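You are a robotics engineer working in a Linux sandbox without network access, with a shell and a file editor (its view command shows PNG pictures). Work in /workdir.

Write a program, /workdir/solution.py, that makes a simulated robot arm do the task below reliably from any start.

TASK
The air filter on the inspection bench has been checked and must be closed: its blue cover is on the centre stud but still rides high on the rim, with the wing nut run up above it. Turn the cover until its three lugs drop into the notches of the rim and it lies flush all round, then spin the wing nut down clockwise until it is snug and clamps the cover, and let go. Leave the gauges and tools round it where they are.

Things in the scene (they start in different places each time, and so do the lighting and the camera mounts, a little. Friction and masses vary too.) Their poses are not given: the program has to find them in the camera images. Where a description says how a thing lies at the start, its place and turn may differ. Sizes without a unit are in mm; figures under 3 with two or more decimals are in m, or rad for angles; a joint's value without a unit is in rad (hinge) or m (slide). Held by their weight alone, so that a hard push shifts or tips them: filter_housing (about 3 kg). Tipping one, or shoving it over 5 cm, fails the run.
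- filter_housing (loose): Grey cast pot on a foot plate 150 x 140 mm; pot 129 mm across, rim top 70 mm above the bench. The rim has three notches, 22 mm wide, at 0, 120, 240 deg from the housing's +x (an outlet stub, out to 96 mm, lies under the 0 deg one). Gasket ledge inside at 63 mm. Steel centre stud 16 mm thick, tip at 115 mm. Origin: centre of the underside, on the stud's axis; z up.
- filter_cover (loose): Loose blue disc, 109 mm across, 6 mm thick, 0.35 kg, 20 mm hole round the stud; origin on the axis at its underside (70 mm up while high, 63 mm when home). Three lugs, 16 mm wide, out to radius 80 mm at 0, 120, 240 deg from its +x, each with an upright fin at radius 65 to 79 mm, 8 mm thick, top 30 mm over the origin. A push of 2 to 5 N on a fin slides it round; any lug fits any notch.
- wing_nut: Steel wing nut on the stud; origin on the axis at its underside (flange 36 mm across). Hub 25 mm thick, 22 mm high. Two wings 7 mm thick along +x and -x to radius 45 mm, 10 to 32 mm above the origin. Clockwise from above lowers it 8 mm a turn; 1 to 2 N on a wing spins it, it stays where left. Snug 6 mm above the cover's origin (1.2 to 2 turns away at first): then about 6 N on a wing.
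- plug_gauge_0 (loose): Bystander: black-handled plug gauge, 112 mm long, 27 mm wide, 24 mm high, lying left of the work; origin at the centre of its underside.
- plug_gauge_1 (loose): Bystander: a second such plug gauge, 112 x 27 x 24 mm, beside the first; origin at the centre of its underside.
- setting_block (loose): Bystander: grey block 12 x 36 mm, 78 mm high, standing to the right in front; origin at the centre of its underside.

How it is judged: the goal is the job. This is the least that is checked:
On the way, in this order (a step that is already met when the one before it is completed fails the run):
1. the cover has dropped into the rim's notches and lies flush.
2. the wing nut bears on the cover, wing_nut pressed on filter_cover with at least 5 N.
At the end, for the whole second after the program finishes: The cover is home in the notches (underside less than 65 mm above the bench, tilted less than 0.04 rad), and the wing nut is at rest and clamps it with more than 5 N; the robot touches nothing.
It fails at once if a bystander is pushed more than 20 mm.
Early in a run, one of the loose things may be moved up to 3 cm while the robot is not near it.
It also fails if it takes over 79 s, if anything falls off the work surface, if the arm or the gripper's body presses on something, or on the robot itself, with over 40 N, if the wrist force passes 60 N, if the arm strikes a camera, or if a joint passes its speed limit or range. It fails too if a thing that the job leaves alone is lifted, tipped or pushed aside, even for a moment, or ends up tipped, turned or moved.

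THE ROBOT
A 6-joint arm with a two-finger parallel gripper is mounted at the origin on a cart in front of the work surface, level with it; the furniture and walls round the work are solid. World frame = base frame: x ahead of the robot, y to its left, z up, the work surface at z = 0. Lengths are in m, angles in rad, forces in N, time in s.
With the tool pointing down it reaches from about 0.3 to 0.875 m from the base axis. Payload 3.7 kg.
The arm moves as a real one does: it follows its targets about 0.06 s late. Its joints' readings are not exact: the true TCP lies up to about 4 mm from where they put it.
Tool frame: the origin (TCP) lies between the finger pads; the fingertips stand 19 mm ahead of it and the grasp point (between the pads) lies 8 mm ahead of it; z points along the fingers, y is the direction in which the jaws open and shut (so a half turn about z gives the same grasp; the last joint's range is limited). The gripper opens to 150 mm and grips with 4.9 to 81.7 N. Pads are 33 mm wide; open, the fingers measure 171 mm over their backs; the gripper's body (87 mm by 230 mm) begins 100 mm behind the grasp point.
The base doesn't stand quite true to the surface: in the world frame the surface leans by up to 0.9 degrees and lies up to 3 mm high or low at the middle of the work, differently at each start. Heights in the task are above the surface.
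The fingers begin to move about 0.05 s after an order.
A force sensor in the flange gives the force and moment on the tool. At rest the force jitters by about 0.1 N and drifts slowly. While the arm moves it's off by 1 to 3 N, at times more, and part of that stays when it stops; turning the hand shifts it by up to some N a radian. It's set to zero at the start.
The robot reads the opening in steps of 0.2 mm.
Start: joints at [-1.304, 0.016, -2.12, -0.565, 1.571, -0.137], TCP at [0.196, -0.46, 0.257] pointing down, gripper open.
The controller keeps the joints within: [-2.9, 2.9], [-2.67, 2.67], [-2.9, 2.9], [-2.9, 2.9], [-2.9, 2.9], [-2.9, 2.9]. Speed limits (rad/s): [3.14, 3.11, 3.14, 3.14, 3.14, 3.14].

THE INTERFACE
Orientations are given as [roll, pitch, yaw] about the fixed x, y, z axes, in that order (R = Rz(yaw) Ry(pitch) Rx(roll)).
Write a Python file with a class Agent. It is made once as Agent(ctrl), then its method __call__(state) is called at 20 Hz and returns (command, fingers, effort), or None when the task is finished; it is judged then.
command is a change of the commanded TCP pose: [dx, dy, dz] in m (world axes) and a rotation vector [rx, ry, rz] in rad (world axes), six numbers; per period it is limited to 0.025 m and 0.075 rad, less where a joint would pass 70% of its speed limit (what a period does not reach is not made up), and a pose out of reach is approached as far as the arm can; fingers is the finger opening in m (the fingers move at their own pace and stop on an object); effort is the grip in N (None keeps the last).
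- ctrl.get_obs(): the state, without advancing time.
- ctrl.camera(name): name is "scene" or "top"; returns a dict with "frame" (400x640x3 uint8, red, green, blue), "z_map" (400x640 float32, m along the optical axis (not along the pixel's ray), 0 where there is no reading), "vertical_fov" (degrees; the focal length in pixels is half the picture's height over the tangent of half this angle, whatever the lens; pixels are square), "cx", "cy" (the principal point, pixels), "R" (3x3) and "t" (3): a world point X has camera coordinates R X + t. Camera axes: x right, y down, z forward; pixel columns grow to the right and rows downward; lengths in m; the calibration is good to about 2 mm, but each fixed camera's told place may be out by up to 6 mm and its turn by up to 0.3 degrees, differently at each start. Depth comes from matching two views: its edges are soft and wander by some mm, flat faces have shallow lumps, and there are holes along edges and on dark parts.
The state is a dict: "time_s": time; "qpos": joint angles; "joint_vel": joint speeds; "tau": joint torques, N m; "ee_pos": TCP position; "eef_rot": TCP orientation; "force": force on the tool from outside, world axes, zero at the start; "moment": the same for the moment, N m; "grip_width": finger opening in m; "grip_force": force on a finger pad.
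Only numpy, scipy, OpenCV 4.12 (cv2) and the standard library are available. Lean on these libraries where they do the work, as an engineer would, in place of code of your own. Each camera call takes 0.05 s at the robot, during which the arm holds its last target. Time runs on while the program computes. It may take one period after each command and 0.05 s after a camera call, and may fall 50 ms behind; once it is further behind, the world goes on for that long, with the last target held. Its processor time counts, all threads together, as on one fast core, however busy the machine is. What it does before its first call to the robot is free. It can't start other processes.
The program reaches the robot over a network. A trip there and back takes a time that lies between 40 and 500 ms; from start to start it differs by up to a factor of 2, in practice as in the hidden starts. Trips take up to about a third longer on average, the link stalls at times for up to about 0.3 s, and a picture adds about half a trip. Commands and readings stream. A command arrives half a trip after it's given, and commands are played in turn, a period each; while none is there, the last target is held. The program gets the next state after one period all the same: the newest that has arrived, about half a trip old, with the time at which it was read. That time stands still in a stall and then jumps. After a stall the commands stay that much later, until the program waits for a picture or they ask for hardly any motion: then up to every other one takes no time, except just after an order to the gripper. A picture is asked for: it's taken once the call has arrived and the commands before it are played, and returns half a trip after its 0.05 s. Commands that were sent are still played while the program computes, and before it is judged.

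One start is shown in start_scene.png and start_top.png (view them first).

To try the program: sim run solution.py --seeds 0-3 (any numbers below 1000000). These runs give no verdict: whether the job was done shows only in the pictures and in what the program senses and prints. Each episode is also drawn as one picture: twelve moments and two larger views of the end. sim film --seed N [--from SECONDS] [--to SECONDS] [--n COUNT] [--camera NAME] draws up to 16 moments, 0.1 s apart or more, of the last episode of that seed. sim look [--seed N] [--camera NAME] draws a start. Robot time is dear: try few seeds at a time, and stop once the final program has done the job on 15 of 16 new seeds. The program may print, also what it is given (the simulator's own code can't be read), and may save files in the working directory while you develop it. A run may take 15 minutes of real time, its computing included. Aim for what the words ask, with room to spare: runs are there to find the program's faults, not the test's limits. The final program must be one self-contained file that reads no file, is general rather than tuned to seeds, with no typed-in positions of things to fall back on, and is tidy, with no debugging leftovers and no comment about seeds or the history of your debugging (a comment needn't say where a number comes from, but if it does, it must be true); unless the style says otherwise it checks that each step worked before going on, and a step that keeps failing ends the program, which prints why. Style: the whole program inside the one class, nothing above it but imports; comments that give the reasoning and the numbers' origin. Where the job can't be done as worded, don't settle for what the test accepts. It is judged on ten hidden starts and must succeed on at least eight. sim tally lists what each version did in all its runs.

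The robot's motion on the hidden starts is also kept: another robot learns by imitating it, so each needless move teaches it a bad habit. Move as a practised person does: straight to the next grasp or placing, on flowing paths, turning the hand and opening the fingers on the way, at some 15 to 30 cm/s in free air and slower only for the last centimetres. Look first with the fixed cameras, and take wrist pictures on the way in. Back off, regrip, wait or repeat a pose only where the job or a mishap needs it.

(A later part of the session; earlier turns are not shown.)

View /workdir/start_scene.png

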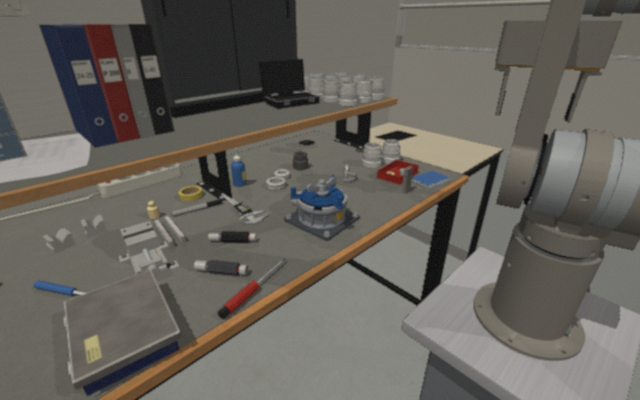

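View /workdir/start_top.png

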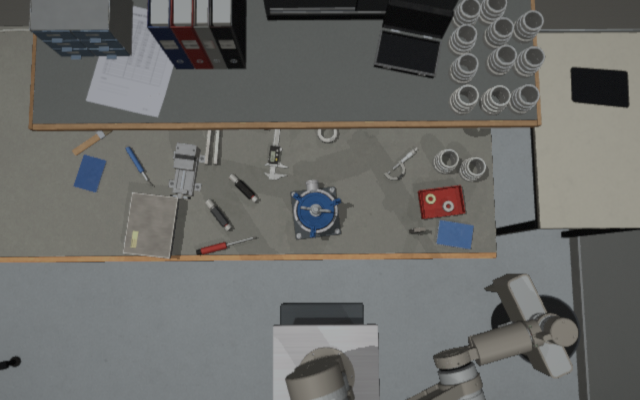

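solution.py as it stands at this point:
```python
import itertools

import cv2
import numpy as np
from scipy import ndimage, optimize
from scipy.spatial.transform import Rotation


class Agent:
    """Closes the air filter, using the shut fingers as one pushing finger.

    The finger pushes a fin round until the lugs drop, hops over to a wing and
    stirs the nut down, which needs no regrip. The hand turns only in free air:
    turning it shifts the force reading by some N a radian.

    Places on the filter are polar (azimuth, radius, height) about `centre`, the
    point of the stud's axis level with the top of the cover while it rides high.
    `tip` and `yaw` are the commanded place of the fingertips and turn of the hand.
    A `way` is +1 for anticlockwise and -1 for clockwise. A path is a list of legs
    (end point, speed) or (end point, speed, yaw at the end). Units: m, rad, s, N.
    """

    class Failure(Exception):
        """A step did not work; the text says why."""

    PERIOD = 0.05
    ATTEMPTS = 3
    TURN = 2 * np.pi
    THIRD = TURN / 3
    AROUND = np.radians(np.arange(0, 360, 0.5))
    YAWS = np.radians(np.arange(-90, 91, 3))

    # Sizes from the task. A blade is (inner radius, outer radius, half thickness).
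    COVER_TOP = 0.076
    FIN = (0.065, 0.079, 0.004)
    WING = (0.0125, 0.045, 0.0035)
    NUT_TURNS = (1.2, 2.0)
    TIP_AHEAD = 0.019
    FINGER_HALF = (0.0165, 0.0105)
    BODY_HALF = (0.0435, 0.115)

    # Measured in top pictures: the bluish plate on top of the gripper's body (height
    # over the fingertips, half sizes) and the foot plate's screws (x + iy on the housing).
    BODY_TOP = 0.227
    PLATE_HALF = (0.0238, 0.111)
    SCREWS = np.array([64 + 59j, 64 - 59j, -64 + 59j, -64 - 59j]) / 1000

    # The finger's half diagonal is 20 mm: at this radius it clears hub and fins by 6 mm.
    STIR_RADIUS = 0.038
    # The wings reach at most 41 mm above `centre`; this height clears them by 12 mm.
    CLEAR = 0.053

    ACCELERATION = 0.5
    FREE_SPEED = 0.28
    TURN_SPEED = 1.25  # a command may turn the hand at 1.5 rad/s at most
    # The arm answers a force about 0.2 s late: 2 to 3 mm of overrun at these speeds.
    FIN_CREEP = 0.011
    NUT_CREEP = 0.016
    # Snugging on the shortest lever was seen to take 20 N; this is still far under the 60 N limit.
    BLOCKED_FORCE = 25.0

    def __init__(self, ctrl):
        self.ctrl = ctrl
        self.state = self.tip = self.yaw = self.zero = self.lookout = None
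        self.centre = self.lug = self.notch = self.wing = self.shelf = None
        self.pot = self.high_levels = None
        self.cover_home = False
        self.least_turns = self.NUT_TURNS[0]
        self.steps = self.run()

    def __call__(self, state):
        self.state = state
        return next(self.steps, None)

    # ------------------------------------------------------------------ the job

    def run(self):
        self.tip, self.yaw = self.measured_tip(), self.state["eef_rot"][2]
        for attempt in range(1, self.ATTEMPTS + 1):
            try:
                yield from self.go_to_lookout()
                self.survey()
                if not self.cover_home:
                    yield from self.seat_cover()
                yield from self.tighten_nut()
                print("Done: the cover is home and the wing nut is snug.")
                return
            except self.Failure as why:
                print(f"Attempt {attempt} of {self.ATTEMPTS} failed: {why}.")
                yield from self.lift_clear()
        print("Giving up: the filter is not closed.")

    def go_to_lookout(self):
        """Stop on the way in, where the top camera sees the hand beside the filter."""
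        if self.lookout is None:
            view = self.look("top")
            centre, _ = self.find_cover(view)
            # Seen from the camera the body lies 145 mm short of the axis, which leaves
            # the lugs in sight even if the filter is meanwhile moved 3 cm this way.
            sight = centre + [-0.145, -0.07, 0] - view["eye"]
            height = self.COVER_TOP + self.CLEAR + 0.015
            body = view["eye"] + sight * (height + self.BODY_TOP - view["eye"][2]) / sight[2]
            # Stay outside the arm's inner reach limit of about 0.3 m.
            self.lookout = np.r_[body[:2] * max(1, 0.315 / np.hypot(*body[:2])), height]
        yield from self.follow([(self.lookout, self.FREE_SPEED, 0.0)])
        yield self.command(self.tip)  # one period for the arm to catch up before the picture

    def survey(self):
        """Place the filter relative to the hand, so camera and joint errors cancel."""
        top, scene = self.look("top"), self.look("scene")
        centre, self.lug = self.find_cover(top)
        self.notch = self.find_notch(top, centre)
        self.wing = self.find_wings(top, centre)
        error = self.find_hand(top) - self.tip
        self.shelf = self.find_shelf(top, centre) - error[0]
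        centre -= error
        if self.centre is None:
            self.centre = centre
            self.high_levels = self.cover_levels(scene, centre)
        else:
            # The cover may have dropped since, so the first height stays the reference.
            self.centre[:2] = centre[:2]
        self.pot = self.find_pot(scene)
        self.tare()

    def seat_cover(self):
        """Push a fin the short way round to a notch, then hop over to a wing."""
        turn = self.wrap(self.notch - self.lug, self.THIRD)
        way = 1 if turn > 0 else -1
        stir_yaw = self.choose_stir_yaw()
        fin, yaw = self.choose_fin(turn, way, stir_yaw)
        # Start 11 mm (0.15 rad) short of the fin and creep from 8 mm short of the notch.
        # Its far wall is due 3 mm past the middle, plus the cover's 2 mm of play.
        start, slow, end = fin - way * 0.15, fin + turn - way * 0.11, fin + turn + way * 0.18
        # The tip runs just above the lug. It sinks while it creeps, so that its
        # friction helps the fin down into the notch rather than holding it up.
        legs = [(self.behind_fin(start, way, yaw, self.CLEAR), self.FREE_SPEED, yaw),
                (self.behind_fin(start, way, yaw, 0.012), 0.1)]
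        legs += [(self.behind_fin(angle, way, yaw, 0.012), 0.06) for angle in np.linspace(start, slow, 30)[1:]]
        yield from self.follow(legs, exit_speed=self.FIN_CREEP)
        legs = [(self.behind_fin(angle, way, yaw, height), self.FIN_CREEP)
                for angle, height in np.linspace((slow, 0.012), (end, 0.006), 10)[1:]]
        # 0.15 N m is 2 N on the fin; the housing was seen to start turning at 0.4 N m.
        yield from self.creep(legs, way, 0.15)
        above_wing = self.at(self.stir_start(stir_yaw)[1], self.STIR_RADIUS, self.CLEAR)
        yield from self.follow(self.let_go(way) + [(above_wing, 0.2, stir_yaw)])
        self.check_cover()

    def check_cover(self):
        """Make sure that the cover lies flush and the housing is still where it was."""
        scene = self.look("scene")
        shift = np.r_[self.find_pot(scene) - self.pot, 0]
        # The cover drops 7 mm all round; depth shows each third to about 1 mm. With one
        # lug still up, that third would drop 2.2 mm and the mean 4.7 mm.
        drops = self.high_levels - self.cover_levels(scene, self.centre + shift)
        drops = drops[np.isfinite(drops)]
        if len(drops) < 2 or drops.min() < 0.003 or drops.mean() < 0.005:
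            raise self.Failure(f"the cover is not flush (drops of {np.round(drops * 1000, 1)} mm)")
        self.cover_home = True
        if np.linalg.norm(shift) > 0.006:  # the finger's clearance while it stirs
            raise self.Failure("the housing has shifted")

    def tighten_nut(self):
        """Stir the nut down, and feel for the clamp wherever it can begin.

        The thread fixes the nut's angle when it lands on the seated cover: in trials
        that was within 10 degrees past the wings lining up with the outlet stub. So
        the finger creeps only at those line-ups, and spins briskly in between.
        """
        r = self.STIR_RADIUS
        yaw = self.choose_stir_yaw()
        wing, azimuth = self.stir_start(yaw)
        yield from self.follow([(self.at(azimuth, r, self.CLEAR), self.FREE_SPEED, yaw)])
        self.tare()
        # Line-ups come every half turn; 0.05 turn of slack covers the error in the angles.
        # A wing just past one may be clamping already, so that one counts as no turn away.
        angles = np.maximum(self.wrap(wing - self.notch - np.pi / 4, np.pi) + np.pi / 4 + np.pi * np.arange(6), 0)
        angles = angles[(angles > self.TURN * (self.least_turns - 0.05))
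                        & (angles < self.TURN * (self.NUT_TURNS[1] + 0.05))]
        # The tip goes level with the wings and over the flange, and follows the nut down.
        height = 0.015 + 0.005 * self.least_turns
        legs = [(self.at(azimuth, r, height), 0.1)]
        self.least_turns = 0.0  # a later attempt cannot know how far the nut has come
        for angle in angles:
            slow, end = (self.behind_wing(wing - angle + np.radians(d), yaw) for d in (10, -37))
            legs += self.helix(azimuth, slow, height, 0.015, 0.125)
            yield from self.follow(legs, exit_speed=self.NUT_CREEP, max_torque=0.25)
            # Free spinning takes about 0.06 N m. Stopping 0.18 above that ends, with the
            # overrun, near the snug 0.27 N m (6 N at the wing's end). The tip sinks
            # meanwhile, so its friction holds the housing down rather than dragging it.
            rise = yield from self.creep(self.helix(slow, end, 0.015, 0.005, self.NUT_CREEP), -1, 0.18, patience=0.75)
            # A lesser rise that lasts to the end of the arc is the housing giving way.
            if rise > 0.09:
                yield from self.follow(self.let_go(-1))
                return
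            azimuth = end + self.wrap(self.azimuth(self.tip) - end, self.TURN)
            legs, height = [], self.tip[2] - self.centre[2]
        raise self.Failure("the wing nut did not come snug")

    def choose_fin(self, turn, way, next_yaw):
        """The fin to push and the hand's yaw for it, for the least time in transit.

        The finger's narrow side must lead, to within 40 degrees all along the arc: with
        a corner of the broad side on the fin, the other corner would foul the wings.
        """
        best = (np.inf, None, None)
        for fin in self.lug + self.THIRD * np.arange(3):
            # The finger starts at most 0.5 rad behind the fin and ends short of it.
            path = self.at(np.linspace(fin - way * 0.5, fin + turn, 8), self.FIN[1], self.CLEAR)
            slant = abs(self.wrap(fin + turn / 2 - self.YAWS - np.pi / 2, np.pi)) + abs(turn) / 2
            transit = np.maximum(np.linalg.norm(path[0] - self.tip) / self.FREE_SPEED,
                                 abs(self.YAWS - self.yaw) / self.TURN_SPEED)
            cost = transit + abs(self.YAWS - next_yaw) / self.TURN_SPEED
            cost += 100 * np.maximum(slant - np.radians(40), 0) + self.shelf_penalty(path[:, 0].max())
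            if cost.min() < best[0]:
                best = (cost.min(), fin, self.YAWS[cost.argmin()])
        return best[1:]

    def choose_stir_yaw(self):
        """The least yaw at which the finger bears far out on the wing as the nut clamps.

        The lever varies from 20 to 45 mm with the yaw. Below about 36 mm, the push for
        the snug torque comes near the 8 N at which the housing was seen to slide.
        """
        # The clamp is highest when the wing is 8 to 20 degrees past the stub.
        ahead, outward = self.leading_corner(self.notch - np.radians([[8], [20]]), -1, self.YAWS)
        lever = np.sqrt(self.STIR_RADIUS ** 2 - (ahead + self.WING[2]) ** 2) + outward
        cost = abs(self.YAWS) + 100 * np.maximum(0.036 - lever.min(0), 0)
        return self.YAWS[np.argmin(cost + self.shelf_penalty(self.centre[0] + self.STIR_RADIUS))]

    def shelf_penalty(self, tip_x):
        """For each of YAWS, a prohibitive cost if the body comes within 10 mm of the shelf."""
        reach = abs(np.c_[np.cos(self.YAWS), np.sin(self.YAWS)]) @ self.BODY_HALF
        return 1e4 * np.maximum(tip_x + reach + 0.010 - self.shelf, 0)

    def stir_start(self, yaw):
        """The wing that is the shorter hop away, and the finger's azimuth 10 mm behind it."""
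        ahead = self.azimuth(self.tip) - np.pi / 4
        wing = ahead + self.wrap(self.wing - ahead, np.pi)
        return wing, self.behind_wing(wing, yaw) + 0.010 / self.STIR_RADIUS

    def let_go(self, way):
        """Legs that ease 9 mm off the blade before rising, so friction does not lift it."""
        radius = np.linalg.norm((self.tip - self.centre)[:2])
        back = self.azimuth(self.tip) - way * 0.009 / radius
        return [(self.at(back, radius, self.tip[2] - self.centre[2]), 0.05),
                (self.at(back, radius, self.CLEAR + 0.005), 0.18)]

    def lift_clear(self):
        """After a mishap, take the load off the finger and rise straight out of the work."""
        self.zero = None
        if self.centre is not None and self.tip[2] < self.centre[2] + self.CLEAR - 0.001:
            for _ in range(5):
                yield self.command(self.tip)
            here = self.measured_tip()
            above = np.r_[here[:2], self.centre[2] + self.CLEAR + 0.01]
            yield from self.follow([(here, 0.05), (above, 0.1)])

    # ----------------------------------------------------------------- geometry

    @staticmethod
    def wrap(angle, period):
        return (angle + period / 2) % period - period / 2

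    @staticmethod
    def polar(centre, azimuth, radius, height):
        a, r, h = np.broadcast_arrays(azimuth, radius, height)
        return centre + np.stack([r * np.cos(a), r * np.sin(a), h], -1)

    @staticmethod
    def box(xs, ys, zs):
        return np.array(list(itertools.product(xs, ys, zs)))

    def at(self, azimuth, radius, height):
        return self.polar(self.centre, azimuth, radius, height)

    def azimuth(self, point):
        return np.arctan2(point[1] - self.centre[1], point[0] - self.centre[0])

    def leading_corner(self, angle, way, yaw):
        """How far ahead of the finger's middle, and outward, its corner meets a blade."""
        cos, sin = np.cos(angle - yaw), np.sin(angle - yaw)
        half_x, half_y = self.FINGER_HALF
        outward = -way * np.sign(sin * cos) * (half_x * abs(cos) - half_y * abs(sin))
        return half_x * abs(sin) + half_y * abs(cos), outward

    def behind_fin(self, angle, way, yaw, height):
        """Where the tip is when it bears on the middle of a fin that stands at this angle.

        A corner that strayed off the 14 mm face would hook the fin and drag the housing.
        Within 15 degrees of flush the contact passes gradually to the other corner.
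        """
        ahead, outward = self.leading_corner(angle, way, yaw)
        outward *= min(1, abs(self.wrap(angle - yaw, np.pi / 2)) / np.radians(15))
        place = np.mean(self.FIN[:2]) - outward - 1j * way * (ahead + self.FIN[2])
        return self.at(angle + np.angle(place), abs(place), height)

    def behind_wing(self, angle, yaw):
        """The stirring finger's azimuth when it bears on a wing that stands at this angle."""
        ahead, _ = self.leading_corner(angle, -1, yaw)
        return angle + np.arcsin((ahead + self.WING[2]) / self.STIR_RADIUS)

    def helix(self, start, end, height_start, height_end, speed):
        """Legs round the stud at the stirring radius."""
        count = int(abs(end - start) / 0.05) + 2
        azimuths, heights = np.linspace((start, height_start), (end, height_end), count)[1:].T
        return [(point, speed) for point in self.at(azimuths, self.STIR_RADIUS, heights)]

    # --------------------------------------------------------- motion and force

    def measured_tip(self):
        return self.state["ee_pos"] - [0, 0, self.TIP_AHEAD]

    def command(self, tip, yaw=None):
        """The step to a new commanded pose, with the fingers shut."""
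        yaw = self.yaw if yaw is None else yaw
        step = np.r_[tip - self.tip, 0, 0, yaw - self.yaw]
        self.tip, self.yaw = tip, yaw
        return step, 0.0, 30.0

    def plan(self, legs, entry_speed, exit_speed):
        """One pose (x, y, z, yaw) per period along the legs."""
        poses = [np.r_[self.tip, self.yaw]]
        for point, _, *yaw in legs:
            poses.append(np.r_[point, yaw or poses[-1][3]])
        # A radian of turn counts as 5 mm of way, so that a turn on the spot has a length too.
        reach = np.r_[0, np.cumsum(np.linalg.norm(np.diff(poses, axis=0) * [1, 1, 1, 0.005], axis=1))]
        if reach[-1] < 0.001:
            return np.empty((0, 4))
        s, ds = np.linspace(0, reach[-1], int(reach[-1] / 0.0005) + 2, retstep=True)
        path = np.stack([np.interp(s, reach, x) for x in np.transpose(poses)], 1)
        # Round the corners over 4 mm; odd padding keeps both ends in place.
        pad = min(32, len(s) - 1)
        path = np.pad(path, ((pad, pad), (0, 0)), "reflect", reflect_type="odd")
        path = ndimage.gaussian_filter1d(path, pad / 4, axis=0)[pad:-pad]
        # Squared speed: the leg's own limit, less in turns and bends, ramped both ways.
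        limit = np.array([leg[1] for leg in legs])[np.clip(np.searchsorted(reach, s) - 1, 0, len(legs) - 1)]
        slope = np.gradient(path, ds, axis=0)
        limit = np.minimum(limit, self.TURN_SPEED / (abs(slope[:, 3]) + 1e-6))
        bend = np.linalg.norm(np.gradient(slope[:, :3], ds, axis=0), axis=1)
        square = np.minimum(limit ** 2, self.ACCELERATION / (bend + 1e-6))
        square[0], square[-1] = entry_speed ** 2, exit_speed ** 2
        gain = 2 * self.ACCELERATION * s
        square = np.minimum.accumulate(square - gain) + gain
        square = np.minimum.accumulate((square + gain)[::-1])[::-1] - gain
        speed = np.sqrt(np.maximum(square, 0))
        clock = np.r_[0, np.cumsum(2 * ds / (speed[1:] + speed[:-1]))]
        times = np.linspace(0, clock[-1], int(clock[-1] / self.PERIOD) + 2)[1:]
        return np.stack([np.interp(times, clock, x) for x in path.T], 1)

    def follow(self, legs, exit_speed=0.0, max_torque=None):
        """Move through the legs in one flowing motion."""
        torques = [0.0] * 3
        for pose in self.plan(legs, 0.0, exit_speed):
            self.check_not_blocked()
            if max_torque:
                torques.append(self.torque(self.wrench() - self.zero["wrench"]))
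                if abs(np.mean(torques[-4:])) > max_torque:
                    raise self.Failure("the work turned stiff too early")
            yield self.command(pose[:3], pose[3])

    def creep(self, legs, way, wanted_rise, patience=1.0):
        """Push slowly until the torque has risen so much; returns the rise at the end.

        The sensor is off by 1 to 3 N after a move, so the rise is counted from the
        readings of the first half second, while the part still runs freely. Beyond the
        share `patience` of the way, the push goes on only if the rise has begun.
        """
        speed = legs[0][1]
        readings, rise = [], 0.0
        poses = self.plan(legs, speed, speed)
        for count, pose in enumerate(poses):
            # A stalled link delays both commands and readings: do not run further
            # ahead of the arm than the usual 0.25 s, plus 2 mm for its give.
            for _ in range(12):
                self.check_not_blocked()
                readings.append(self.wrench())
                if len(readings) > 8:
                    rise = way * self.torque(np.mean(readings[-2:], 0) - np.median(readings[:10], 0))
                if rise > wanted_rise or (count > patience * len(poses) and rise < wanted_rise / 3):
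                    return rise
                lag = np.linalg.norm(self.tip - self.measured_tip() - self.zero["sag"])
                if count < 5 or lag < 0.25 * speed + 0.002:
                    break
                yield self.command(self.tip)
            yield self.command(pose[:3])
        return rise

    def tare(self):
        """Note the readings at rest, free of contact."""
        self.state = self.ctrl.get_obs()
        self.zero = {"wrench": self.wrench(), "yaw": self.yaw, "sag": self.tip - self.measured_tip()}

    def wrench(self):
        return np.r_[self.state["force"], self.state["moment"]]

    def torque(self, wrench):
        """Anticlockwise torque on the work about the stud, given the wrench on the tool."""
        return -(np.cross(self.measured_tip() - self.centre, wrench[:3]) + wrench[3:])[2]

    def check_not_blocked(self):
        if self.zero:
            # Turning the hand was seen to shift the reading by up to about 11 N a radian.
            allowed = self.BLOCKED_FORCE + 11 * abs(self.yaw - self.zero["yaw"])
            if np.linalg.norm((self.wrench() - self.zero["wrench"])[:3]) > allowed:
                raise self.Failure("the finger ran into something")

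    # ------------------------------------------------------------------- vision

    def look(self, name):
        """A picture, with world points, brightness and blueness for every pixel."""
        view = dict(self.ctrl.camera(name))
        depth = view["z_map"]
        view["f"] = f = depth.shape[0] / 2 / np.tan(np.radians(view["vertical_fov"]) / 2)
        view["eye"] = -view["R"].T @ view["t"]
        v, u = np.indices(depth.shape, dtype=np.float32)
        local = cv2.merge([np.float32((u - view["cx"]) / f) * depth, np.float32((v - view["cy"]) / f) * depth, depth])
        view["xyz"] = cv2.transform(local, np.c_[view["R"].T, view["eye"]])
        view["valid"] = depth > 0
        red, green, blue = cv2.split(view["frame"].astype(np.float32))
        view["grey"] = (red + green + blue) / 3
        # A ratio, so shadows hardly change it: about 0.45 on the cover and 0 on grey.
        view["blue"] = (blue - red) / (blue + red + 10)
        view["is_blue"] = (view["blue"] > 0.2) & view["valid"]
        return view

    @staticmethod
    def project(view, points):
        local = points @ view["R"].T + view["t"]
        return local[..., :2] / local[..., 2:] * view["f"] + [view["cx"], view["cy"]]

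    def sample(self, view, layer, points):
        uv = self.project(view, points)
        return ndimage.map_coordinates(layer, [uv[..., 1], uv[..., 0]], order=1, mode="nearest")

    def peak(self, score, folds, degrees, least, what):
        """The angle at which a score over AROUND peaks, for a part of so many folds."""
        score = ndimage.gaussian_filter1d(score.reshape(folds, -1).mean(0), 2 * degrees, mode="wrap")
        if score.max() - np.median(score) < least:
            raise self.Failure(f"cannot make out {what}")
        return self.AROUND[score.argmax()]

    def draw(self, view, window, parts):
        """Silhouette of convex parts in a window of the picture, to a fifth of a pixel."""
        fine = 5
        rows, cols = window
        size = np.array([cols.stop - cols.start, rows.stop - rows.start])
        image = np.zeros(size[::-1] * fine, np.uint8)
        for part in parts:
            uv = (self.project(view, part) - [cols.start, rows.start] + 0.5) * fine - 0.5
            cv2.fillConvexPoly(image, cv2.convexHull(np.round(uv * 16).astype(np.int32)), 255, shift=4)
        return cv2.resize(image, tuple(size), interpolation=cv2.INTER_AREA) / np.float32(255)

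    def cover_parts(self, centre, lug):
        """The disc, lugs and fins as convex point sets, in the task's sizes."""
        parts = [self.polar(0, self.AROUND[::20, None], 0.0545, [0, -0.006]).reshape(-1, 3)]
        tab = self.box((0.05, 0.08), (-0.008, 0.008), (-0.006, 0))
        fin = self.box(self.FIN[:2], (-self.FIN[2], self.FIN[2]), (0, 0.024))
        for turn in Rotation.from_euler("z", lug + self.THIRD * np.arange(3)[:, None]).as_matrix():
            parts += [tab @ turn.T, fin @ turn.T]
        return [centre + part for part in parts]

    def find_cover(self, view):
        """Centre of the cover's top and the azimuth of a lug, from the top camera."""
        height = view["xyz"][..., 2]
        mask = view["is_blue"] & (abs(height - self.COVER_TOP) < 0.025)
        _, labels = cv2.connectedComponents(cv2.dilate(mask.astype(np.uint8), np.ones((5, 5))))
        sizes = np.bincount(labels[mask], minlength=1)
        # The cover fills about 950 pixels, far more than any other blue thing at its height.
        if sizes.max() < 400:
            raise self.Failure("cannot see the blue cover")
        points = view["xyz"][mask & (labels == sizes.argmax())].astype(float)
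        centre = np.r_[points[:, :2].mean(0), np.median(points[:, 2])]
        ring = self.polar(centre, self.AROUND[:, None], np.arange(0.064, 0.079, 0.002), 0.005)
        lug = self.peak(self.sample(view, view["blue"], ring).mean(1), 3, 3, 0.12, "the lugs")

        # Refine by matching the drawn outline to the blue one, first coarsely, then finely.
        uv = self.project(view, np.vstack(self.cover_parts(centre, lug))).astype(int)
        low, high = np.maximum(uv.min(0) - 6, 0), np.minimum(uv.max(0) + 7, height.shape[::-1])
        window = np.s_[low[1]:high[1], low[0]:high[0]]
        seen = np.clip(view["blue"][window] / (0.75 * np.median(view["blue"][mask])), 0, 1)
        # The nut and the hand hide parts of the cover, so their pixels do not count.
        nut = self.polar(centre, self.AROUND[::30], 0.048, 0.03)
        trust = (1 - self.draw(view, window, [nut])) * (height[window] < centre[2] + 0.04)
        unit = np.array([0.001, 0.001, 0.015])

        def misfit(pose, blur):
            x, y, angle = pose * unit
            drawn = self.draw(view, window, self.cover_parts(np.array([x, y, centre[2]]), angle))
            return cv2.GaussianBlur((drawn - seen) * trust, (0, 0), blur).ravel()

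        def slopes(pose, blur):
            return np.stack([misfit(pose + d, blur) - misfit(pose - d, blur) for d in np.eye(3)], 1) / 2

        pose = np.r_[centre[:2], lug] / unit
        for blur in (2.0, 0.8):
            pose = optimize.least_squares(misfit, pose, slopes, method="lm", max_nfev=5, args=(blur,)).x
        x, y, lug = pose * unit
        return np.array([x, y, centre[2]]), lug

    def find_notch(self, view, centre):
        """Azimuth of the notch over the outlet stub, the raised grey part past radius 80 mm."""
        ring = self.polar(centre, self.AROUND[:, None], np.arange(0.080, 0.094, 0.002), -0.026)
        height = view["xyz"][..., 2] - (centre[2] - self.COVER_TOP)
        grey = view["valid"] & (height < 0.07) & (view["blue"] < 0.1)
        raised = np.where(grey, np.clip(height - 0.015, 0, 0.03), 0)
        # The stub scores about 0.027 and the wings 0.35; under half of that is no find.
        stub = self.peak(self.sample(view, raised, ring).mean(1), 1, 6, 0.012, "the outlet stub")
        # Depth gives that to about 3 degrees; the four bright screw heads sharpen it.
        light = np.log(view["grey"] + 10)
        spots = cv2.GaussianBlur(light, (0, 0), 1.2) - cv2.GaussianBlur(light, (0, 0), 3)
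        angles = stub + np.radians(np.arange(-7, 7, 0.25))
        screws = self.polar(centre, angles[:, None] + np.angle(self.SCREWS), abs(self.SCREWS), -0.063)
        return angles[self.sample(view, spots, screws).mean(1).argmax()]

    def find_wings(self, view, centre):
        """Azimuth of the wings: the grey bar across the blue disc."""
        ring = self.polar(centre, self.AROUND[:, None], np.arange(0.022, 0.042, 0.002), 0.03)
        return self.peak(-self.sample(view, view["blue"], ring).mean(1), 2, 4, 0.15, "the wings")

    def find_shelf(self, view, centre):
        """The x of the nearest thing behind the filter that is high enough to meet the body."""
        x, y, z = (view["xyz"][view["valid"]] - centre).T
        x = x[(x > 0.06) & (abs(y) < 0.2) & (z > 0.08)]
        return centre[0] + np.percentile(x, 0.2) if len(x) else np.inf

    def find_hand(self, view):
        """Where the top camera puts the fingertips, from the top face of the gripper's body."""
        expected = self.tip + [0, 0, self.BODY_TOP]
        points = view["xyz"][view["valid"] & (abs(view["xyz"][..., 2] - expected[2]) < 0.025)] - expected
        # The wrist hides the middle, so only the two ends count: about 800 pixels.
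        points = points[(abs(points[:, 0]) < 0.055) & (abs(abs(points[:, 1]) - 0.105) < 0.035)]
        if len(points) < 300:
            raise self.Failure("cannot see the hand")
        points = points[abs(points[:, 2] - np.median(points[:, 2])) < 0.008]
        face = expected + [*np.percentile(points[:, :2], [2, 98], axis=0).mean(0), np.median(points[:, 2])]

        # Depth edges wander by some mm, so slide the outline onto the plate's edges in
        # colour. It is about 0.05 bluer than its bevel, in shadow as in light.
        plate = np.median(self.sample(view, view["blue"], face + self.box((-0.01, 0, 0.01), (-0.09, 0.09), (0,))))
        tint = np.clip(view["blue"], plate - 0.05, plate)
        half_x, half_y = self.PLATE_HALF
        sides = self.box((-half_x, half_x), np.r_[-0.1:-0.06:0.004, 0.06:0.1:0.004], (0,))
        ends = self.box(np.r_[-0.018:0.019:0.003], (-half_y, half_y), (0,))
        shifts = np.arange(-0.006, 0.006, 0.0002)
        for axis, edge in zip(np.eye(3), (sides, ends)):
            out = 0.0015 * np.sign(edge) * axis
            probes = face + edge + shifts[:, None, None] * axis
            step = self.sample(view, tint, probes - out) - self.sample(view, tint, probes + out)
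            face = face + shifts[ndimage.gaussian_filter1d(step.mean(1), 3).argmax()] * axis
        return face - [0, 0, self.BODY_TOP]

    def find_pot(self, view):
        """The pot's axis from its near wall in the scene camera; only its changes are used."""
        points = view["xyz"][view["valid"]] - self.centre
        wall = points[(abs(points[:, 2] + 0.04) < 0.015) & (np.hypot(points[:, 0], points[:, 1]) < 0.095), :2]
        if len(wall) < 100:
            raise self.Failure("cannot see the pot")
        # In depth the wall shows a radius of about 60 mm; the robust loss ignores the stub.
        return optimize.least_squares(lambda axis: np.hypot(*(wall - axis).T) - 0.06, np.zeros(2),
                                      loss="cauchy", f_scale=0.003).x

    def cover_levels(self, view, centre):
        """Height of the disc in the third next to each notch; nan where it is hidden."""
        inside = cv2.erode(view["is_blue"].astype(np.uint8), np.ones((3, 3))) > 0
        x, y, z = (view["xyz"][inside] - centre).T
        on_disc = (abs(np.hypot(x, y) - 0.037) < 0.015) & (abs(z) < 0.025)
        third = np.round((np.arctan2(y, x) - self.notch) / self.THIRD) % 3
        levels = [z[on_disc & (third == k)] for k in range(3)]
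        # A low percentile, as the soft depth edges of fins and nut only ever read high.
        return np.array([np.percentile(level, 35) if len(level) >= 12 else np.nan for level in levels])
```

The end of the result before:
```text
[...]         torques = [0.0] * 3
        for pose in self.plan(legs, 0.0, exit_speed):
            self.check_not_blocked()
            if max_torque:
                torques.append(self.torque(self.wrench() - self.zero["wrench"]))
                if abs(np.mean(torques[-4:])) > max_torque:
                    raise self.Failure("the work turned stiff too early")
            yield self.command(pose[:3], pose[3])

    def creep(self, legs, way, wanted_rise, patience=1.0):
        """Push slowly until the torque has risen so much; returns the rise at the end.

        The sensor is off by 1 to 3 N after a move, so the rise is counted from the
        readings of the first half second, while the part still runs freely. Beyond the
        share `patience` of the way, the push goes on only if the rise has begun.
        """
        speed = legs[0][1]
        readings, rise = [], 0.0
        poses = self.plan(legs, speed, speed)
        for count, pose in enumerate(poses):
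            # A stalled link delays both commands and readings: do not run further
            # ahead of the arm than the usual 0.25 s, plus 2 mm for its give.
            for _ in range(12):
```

```bash
cd /workdir; python - <<'E'
s=open('solution.py').read()
def rep(a,b,n=1):
    global s
    assert s.count(a)==n,a
    s=s.replace(a,b)
rep('''                if not self.cover_home:
                    yield from self.seat_cover()
''','''                yield from self.return_to_wing() if self.cover_home else self.seat_cover()
''')
rep('''        above_wing = self.at(self.stir_start(stir_yaw)[1], self.STIR_RADIUS, self.CLEAR)
        yield from self.follow(self.let_go(way) + [(above_wing, 0.2, stir_yaw)])
''','''        yield from self.follow(self.let_go(way) + self.hop_to_wing(stir_yaw))
''')
rep('''    def tighten_nut(self):''','''    def return_to_wing(self):
        """After a mishap with the cover already home, go straight back to the nut."""
        yield from self.follow(self.hop_to_wing(self.choose_stir_yaw()))
        yield from self.hold(5)

    def tighten_nut(self):''')
rep('''        r = self.STIR_RADIUS
        yaw = self.choose_stir_yaw()
        wing, azimuth = self.stir_start(yaw)
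        yield from self.follow([(self.at(azimuth, r, self.CLEAR), self.FREE_SPEED, yaw)])
''','''        wing, azimuth = self.stir_start(self.yaw)
''')
rep("self.at(azimuth, r, height), 0.1","self.at(azimuth, self.STIR_RADIUS, height), 0.1")
rep("np.radians(d), yaw) for","np.radians(d), self.yaw) for")
rep('''    def let_go(self, way):''','''    def hop_to_wing(self, yaw):
        """The leg that ends above the start of the stirring."""
        return [(self.at(self.stir_start(yaw)[1], self.STIR_RADIUS, self.CLEAR), 0.2, yaw)]

    def let_go(self, way):''')
rep('''            for _ in range(5):
                yield self.command(self.tip)
''','''            yield from self.hold(5)
''')
rep("        yield self.command(self.tip)  # one period for the arm","        yield from self.hold(1)  # for the arm")
rep("                    break\n                yield self.command(self.tip)\n","                    break\n                yield from self.hold(1)\n")
rep('''    def plan(self''','''    def hold(self, periods):
        for _ in range(periods):
            yield self.command(self.tip)

    def plan(self''')
rep('''    # Sizes from the task. A blade is (inner radius, outer radius, half thickness).
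''','''    # Sizes from the task.
''')
rep('''    FIN = (0.065, 0.079, 0.004)
    WING = (0.0125, 0.045, 0.0035)
''','''    FIN_RADII = (0.065, 0.079)
    FIN_HALF = 0.004
    WING_HALF = 0.0035
''')
s=s.replace("self.FIN[:2]","self.FIN_RADII").replace("self.FIN[1]","self.FIN_RADII[1]").replace("self.FIN[2]","self.FIN_HALF").replace("self.WING[2]","self.WING_HALF")
rep("off the blade before","off the fin or wing before")
rep("its corner meets a blade.","its corner meets a fin or wing.")
rep("# The clamp is highest when the wing is 8 to 20 degrees past the stub.","# The nut comes snug with its wings 8 to 20 degrees past the stub.")
rep("The lever varies from 20 to 45 mm","The lever varies from about 20 to 45 mm")
open('solution.py','w').write(s)
E
awk 'length>120' solution.py; grep -n "FIN\[\|WING\[" solution.py; sim run solution.py --seeds 100-107 | grep -v drawn
```

```text
seed 100: ran (14.88 s)
  peaks (forces smoothed over 0.04 s; joint_speed as a share of its limit): {'wrist_N': 8.13, 'joint_speed': 0.23}
  printed:
    Done: the cover is home and the wing nut is snug.
seed 101: ran (15.79 s)
  peaks (forces smoothed over 0.04 s; joint_speed as a share of its limit): {'wrist_N': 8.01, 'joint_speed': 0.25}
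  printed:
    Done: the cover is home and the wing nut is snug.
seed 102: ran (15.72 s)
  peaks (forces smoothed over 0.04 s; joint_speed as a share of its limit): {'wrist_N': 7.58, 'joint_speed': 0.24}
  printed:
    Done: the cover is home and the wing nut is snug.
seed 103: ran (15.2 s)
  peaks (forces smoothed over 0.04 s; joint_speed as a share of its limit): {'wrist_N': 9.82, 'joint_speed': 0.35}
  printed:
    Done: the cover is home and the wing nut is snug.
seed 104: ran (15.01 s)
  peaks (forces smoothed over 0.04 s; joint_speed as a share of its limit): {'wrist_N': 8.84, 'joint_speed': 0.22}
  printed:
    Done: the cover is home and the wing nut is snug.
seed 105: ran (15.96 s)
  peaks (forces smoothed over 0.04 s; joint_speed as a share of its limit): {'wrist_N': 6.75, 'joint_speed': 0.47}
  printed:
    Done: the cover is home and the wing nut is snug.
seed 106: ran (18.36 s)
  peaks (forces smoothed over 0.04 s; joint_speed as a share of its limit): {'wrist_N': 7.21, 'joint_speed': 0.27}
  printed:
    Done: the cover is home and the wing nut is snug.
seed 107: ran (17.42 s)
  peaks (forces smoothed over 0.04 s; joint_speed as a share of its limit): {'wrist_N': 7.93, 'joint_speed': 0.25}
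  printed:
    Done: the cover is home and the wing nut is snug.
8 run
```

```bash
cd /workdir; sim run solution.py --seeds 108-115 | grep -v drawn; ls -t pics | head -20; python - <<'E'
import cv2,glob,numpy as np,os
T=[]
for s in range(100,116):
    f=max(glob.glob(f'pics/film_*_{s}.png'),key=os.path.getmtime); im=cv2.imread(f); v=im[675:,600:]
    b=v.astype(int); m=((b[...,0]-b[...,2])>45).astype('u1'); m[:150]=0; m[:,:200]=0; m[:,400:]=0
    n,l,st,ce=cv2.connectedComponentsWithStats(cv2.dilate(m,np.ones((5,5)))); u,w=ce[1+st[1:,4].argmax()].astype(int)
    c=cv2.resize(v[w-45:w+45,u-50:u+50],None,fx=4.5,fy=4.5,interpolation=cv2.INTER_CUBIC); cv2.putText(c,str(s),(5,25),0,.8,(0,255,255),2); T.append(c)
cv2.imwrite('o.png',np.vstack([np.hstack(T[i:i+4]) for i in range(0,16,4)]))
E
```

View /workdir/o.png

```text
seed 108: ran (16.77 s)
  peaks (forces smoothed over 0.04 s; joint_speed as a share of its limit): {'wrist_N': 7.12, 'joint_speed': 0.44}
  printed:
    Done: the cover is home and the wing nut is snug.
seed 109: ran (16.59 s)
  peaks (forces smoothed over 0.04 s; joint_speed as a share of its limit): {'wrist_N': 7.6, 'joint_speed': 0.24}
  printed:
    Done: the cover is home and the wing nut is snug.
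seed 110: ran (17.6 s)
  peaks (forces smoothed over 0.04 s; joint_speed as a share of its limit): {'wrist_N': 7.33, 'joint_speed': 0.52}
  printed:
    Done: the cover is home and the wing nut is snug.
seed 111: ran (16.61 s, 0.05 s of it while the program computed)
  peaks (forces smoothed over 0.04 s; joint_speed as a share of its limit): {'wrist_N': 6.41, 'joint_speed': 0.24}
  printed:
    Done: the cover is home and the wing nut is snug.
seed 112: ran (17.57 s)
  peaks (forces smoothed over 0.04 s; joint_speed as a share of its limit): {'wrist_N': 8.13, 'joint_speed': 0.25}
  printed:
    Done: the cover is home and the wing nut is snug.
seed 113: ran (18.02 s)
  peaks (forces smoothed over 0.04 s; joint_speed as a share of its limit): {'wrist_N': 6.3, 'joint_speed': 0.25}
  printed:
    Done: the cover is home and the wing nut is snug.
seed 114: ran (14.72 s)
  peaks (forces smoothed over 0.04 s; joint_speed as a share of its limit): {'wrist_N': 7.33, 'joint_speed': 0.5}
  printed:
    Done: the cover is home and the wing nut is snug.
seed 115: ran (18.62 s, 0.05 s of it while the program computed)
  peaks (forces smoothed over 0.04 s; joint_speed as a share of its limit): {'wrist_N': 8.41, 'joint_speed': 0.28}
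  printed:
    Done: the cover is home and the wing nut is snug.
8 run
film_52_115.png
film_52_114.png
film_52_113.png
film_52_112.png
film_52_111.png
film_52_110.png
film_52_109.png
film_52_108.png
film_44_107.png
film_44_106.png
film_44_105.png
film_44_104.png
film_44_103.png
film_44_102.png
film_44_101.png
film_44_100.png
film_36_13.png
film_36_12.png
film_34_12.png
film_34_11.png
```

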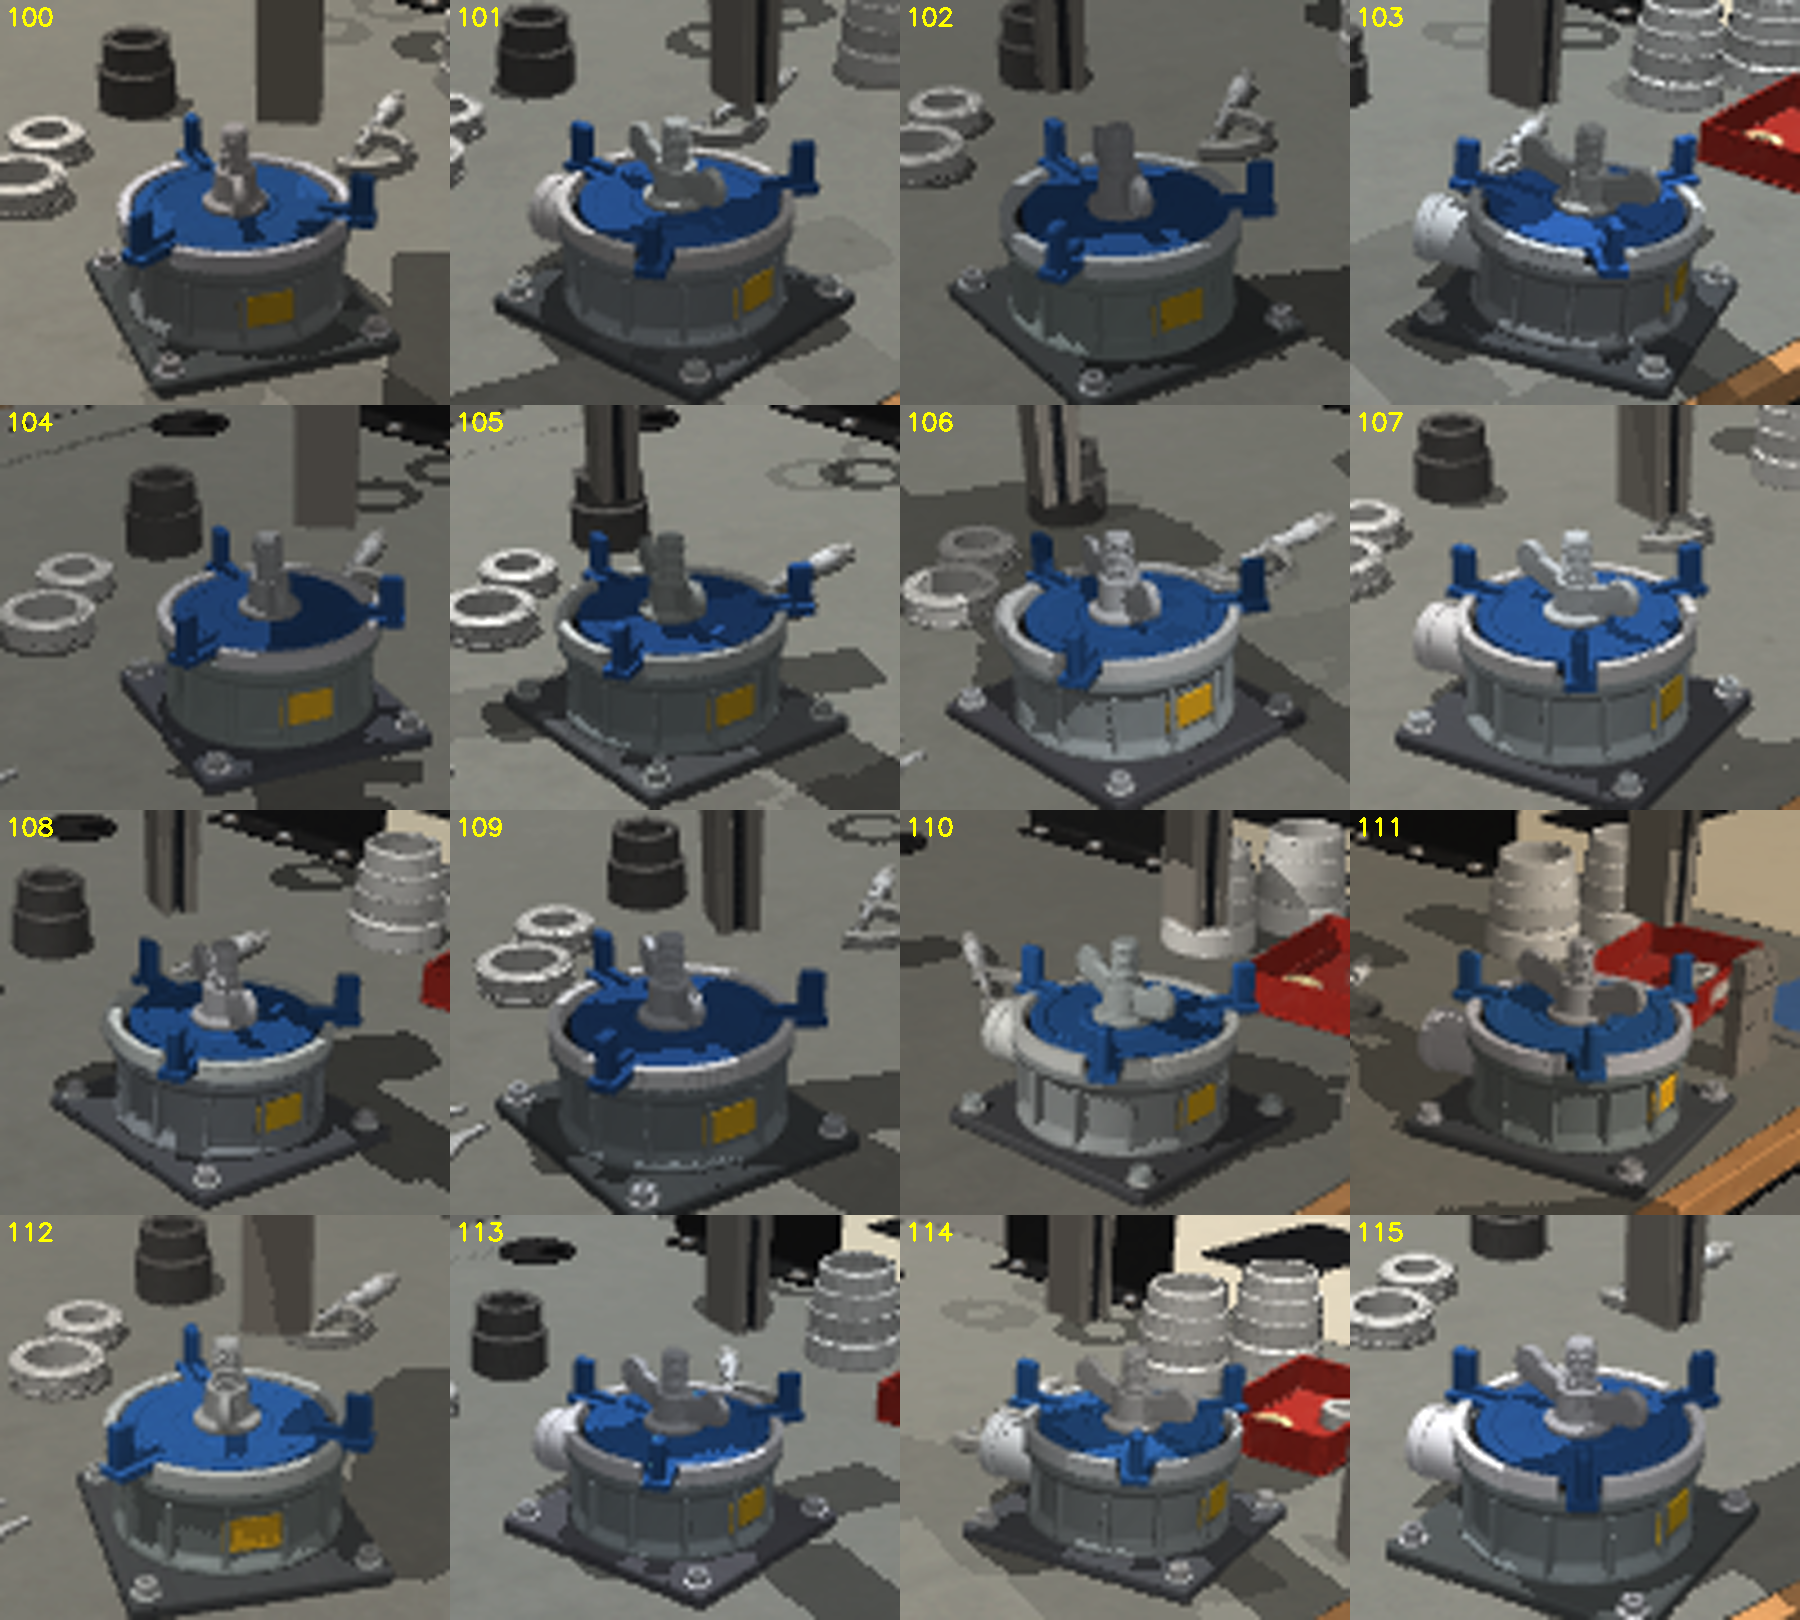

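```bash
cd /workdir; python - <<'E'
import cv2,glob,numpy as np,os
T=[]
for s in range(100,116):
    im=cv2.imread(max(glob.glob(f'pics/film_*_{s}.png'),key=os.path.getmtime)); a=im[:225,:300]; b=im[450:675,900:]
    T.append(cv2.resize(np.clip(cv2.absdiff(a,b).astype(int)*3+cv2.cvtColor(cv2.cvtColor(a,6),8)//4,0,255).astype('u1')[60:180,50:240],None,fx=2.4,fy=2.4))
cv2.imwrite('o.png',np.vstack([np.hstack(T[i:i+4]) for i in range(0,16,4)]))
E
cat solution.py wrap.txt fault.txt > dev.py && sim run dev.py --seeds 13 | grep -v drawn; sim tally
```

View /workdir/o.png

```text
seed 13: ran (26.36 s)
  peaks (forces smoothed over 0.04 s; joint_speed as a share of its limit): {'wrist_N': 13.25, 'joint_speed': 0.29}
  printed:
    cover [577.5 -35.   72.9] 3.6
    cover [577.5 -35.   73.3] 3.6
    centre [573.4 -38.3  75.1] turn,notch,wing [  0. 364. 101.]
    fin az,yaw,stiryaw [244. -18. -18.] shelf 0.716
    fin rise 0.12 left 0.0 mm
    drops [nan 1.  1.7] shift [0.  0.1 0. ]
    Attempt 1 of 3 failed: the cover is not flush (drops of [1.  1.7] mm).
    cover [578.7 -36.5  74. ] 12.5
    centre [574.8 -39.4  75.1] turn,notch,wing [-25. 348. 101.]
    fin az,yaw,stiryaw [133.  24.  27.] shelf 0.716
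    fin rise 0.20 left 9.2 mm
    drops [nan 7.2 7.8] shift [ 0.1 -0.4  0. ]
    stir rise 0.18 left 11.1 mm
    Attempt 2 of 3 failed: injected.
    cover [578.3 -33.8  66.3] 105.8
    stir rise 0.27 left 22.8 mm
    Done: the cover is home and the wing nut is snug.
    total shift [-0.3  1.2]
    key 0.0619
1 run
version 1, cap.py: 4 runs, on seeds 0-3; peak wrist force 0 N, highest fall 0 mm, largest shift of a thing to be left alone 0 mm
version 2, cap2.py: 1 runs, on seeds 0; peak wrist force 1 N, highest fall 0 mm, largest shift of a thing to be left alone 0 mm
version 3, probe.py: 5 runs, on seeds 0-4; peak wrist force 66 N, highest fall 0 mm, largest shift of a thing to be left alone 0 mm
version 4, dev.py: 3 runs, on seeds 0-2; peak wrist force 15 N, highest fall 1 mm, largest shift of a thing to be left alone 0 mm
version 5, dev.py: 3 runs, on seeds 0-2; peak wrist force 14 N, highest fall 0 mm, largest shift of a thing to be left alone 0 mm
version 6, dev.py: 6 runs, on seeds 3-8; peak wrist force 24 N, highest fall 1 mm, largest shift of a thing to be left alone 0 mm
version 7, dev.py: 6 runs, on seeds 5-10; peak wrist force 12 N, highest fall 3 mm, largest shift of a thing to be left alone 0 mm
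version 8, dev.py: 6 runs, on seeds 0,7-8,10-12; peak wrist force 10 N, highest fall 0 mm, largest shift of a thing to be left alone 0 mm
version 9, dev.py: 2 runs, on seeds 12-13; peak wrist force 12 N, highest fall 0 mm, largest shift of a thing to be left alone 0 mm
version 10, solution.py as it stands: 16 runs, on seeds 100-115; peak wrist force 10 N, highest fall 1 mm, largest shift of a thing to be left alone 0 mm
version 11, dev.py: 1 runs, on seeds 13; peak wrist force 13 N, highest fall 0 mm, largest shift of a thing to be left alone 0 mm
```

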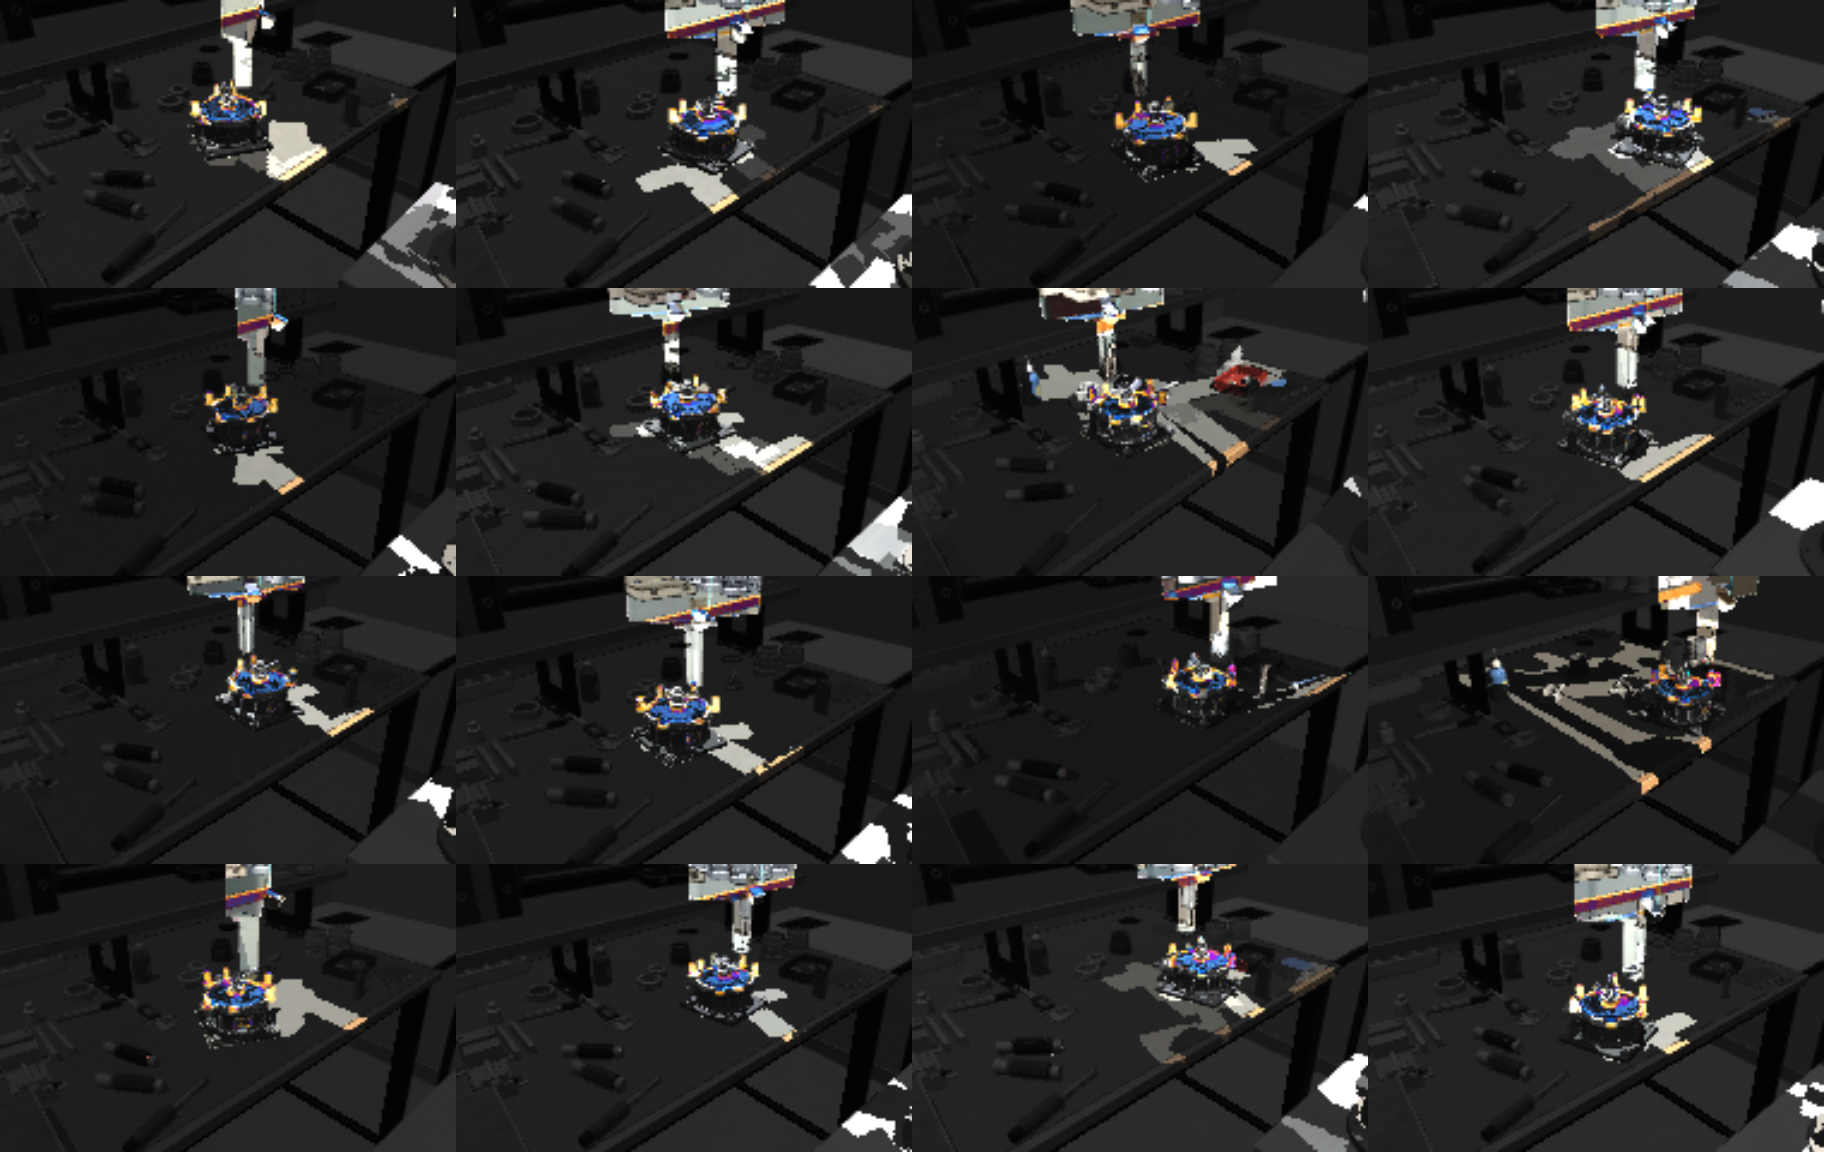

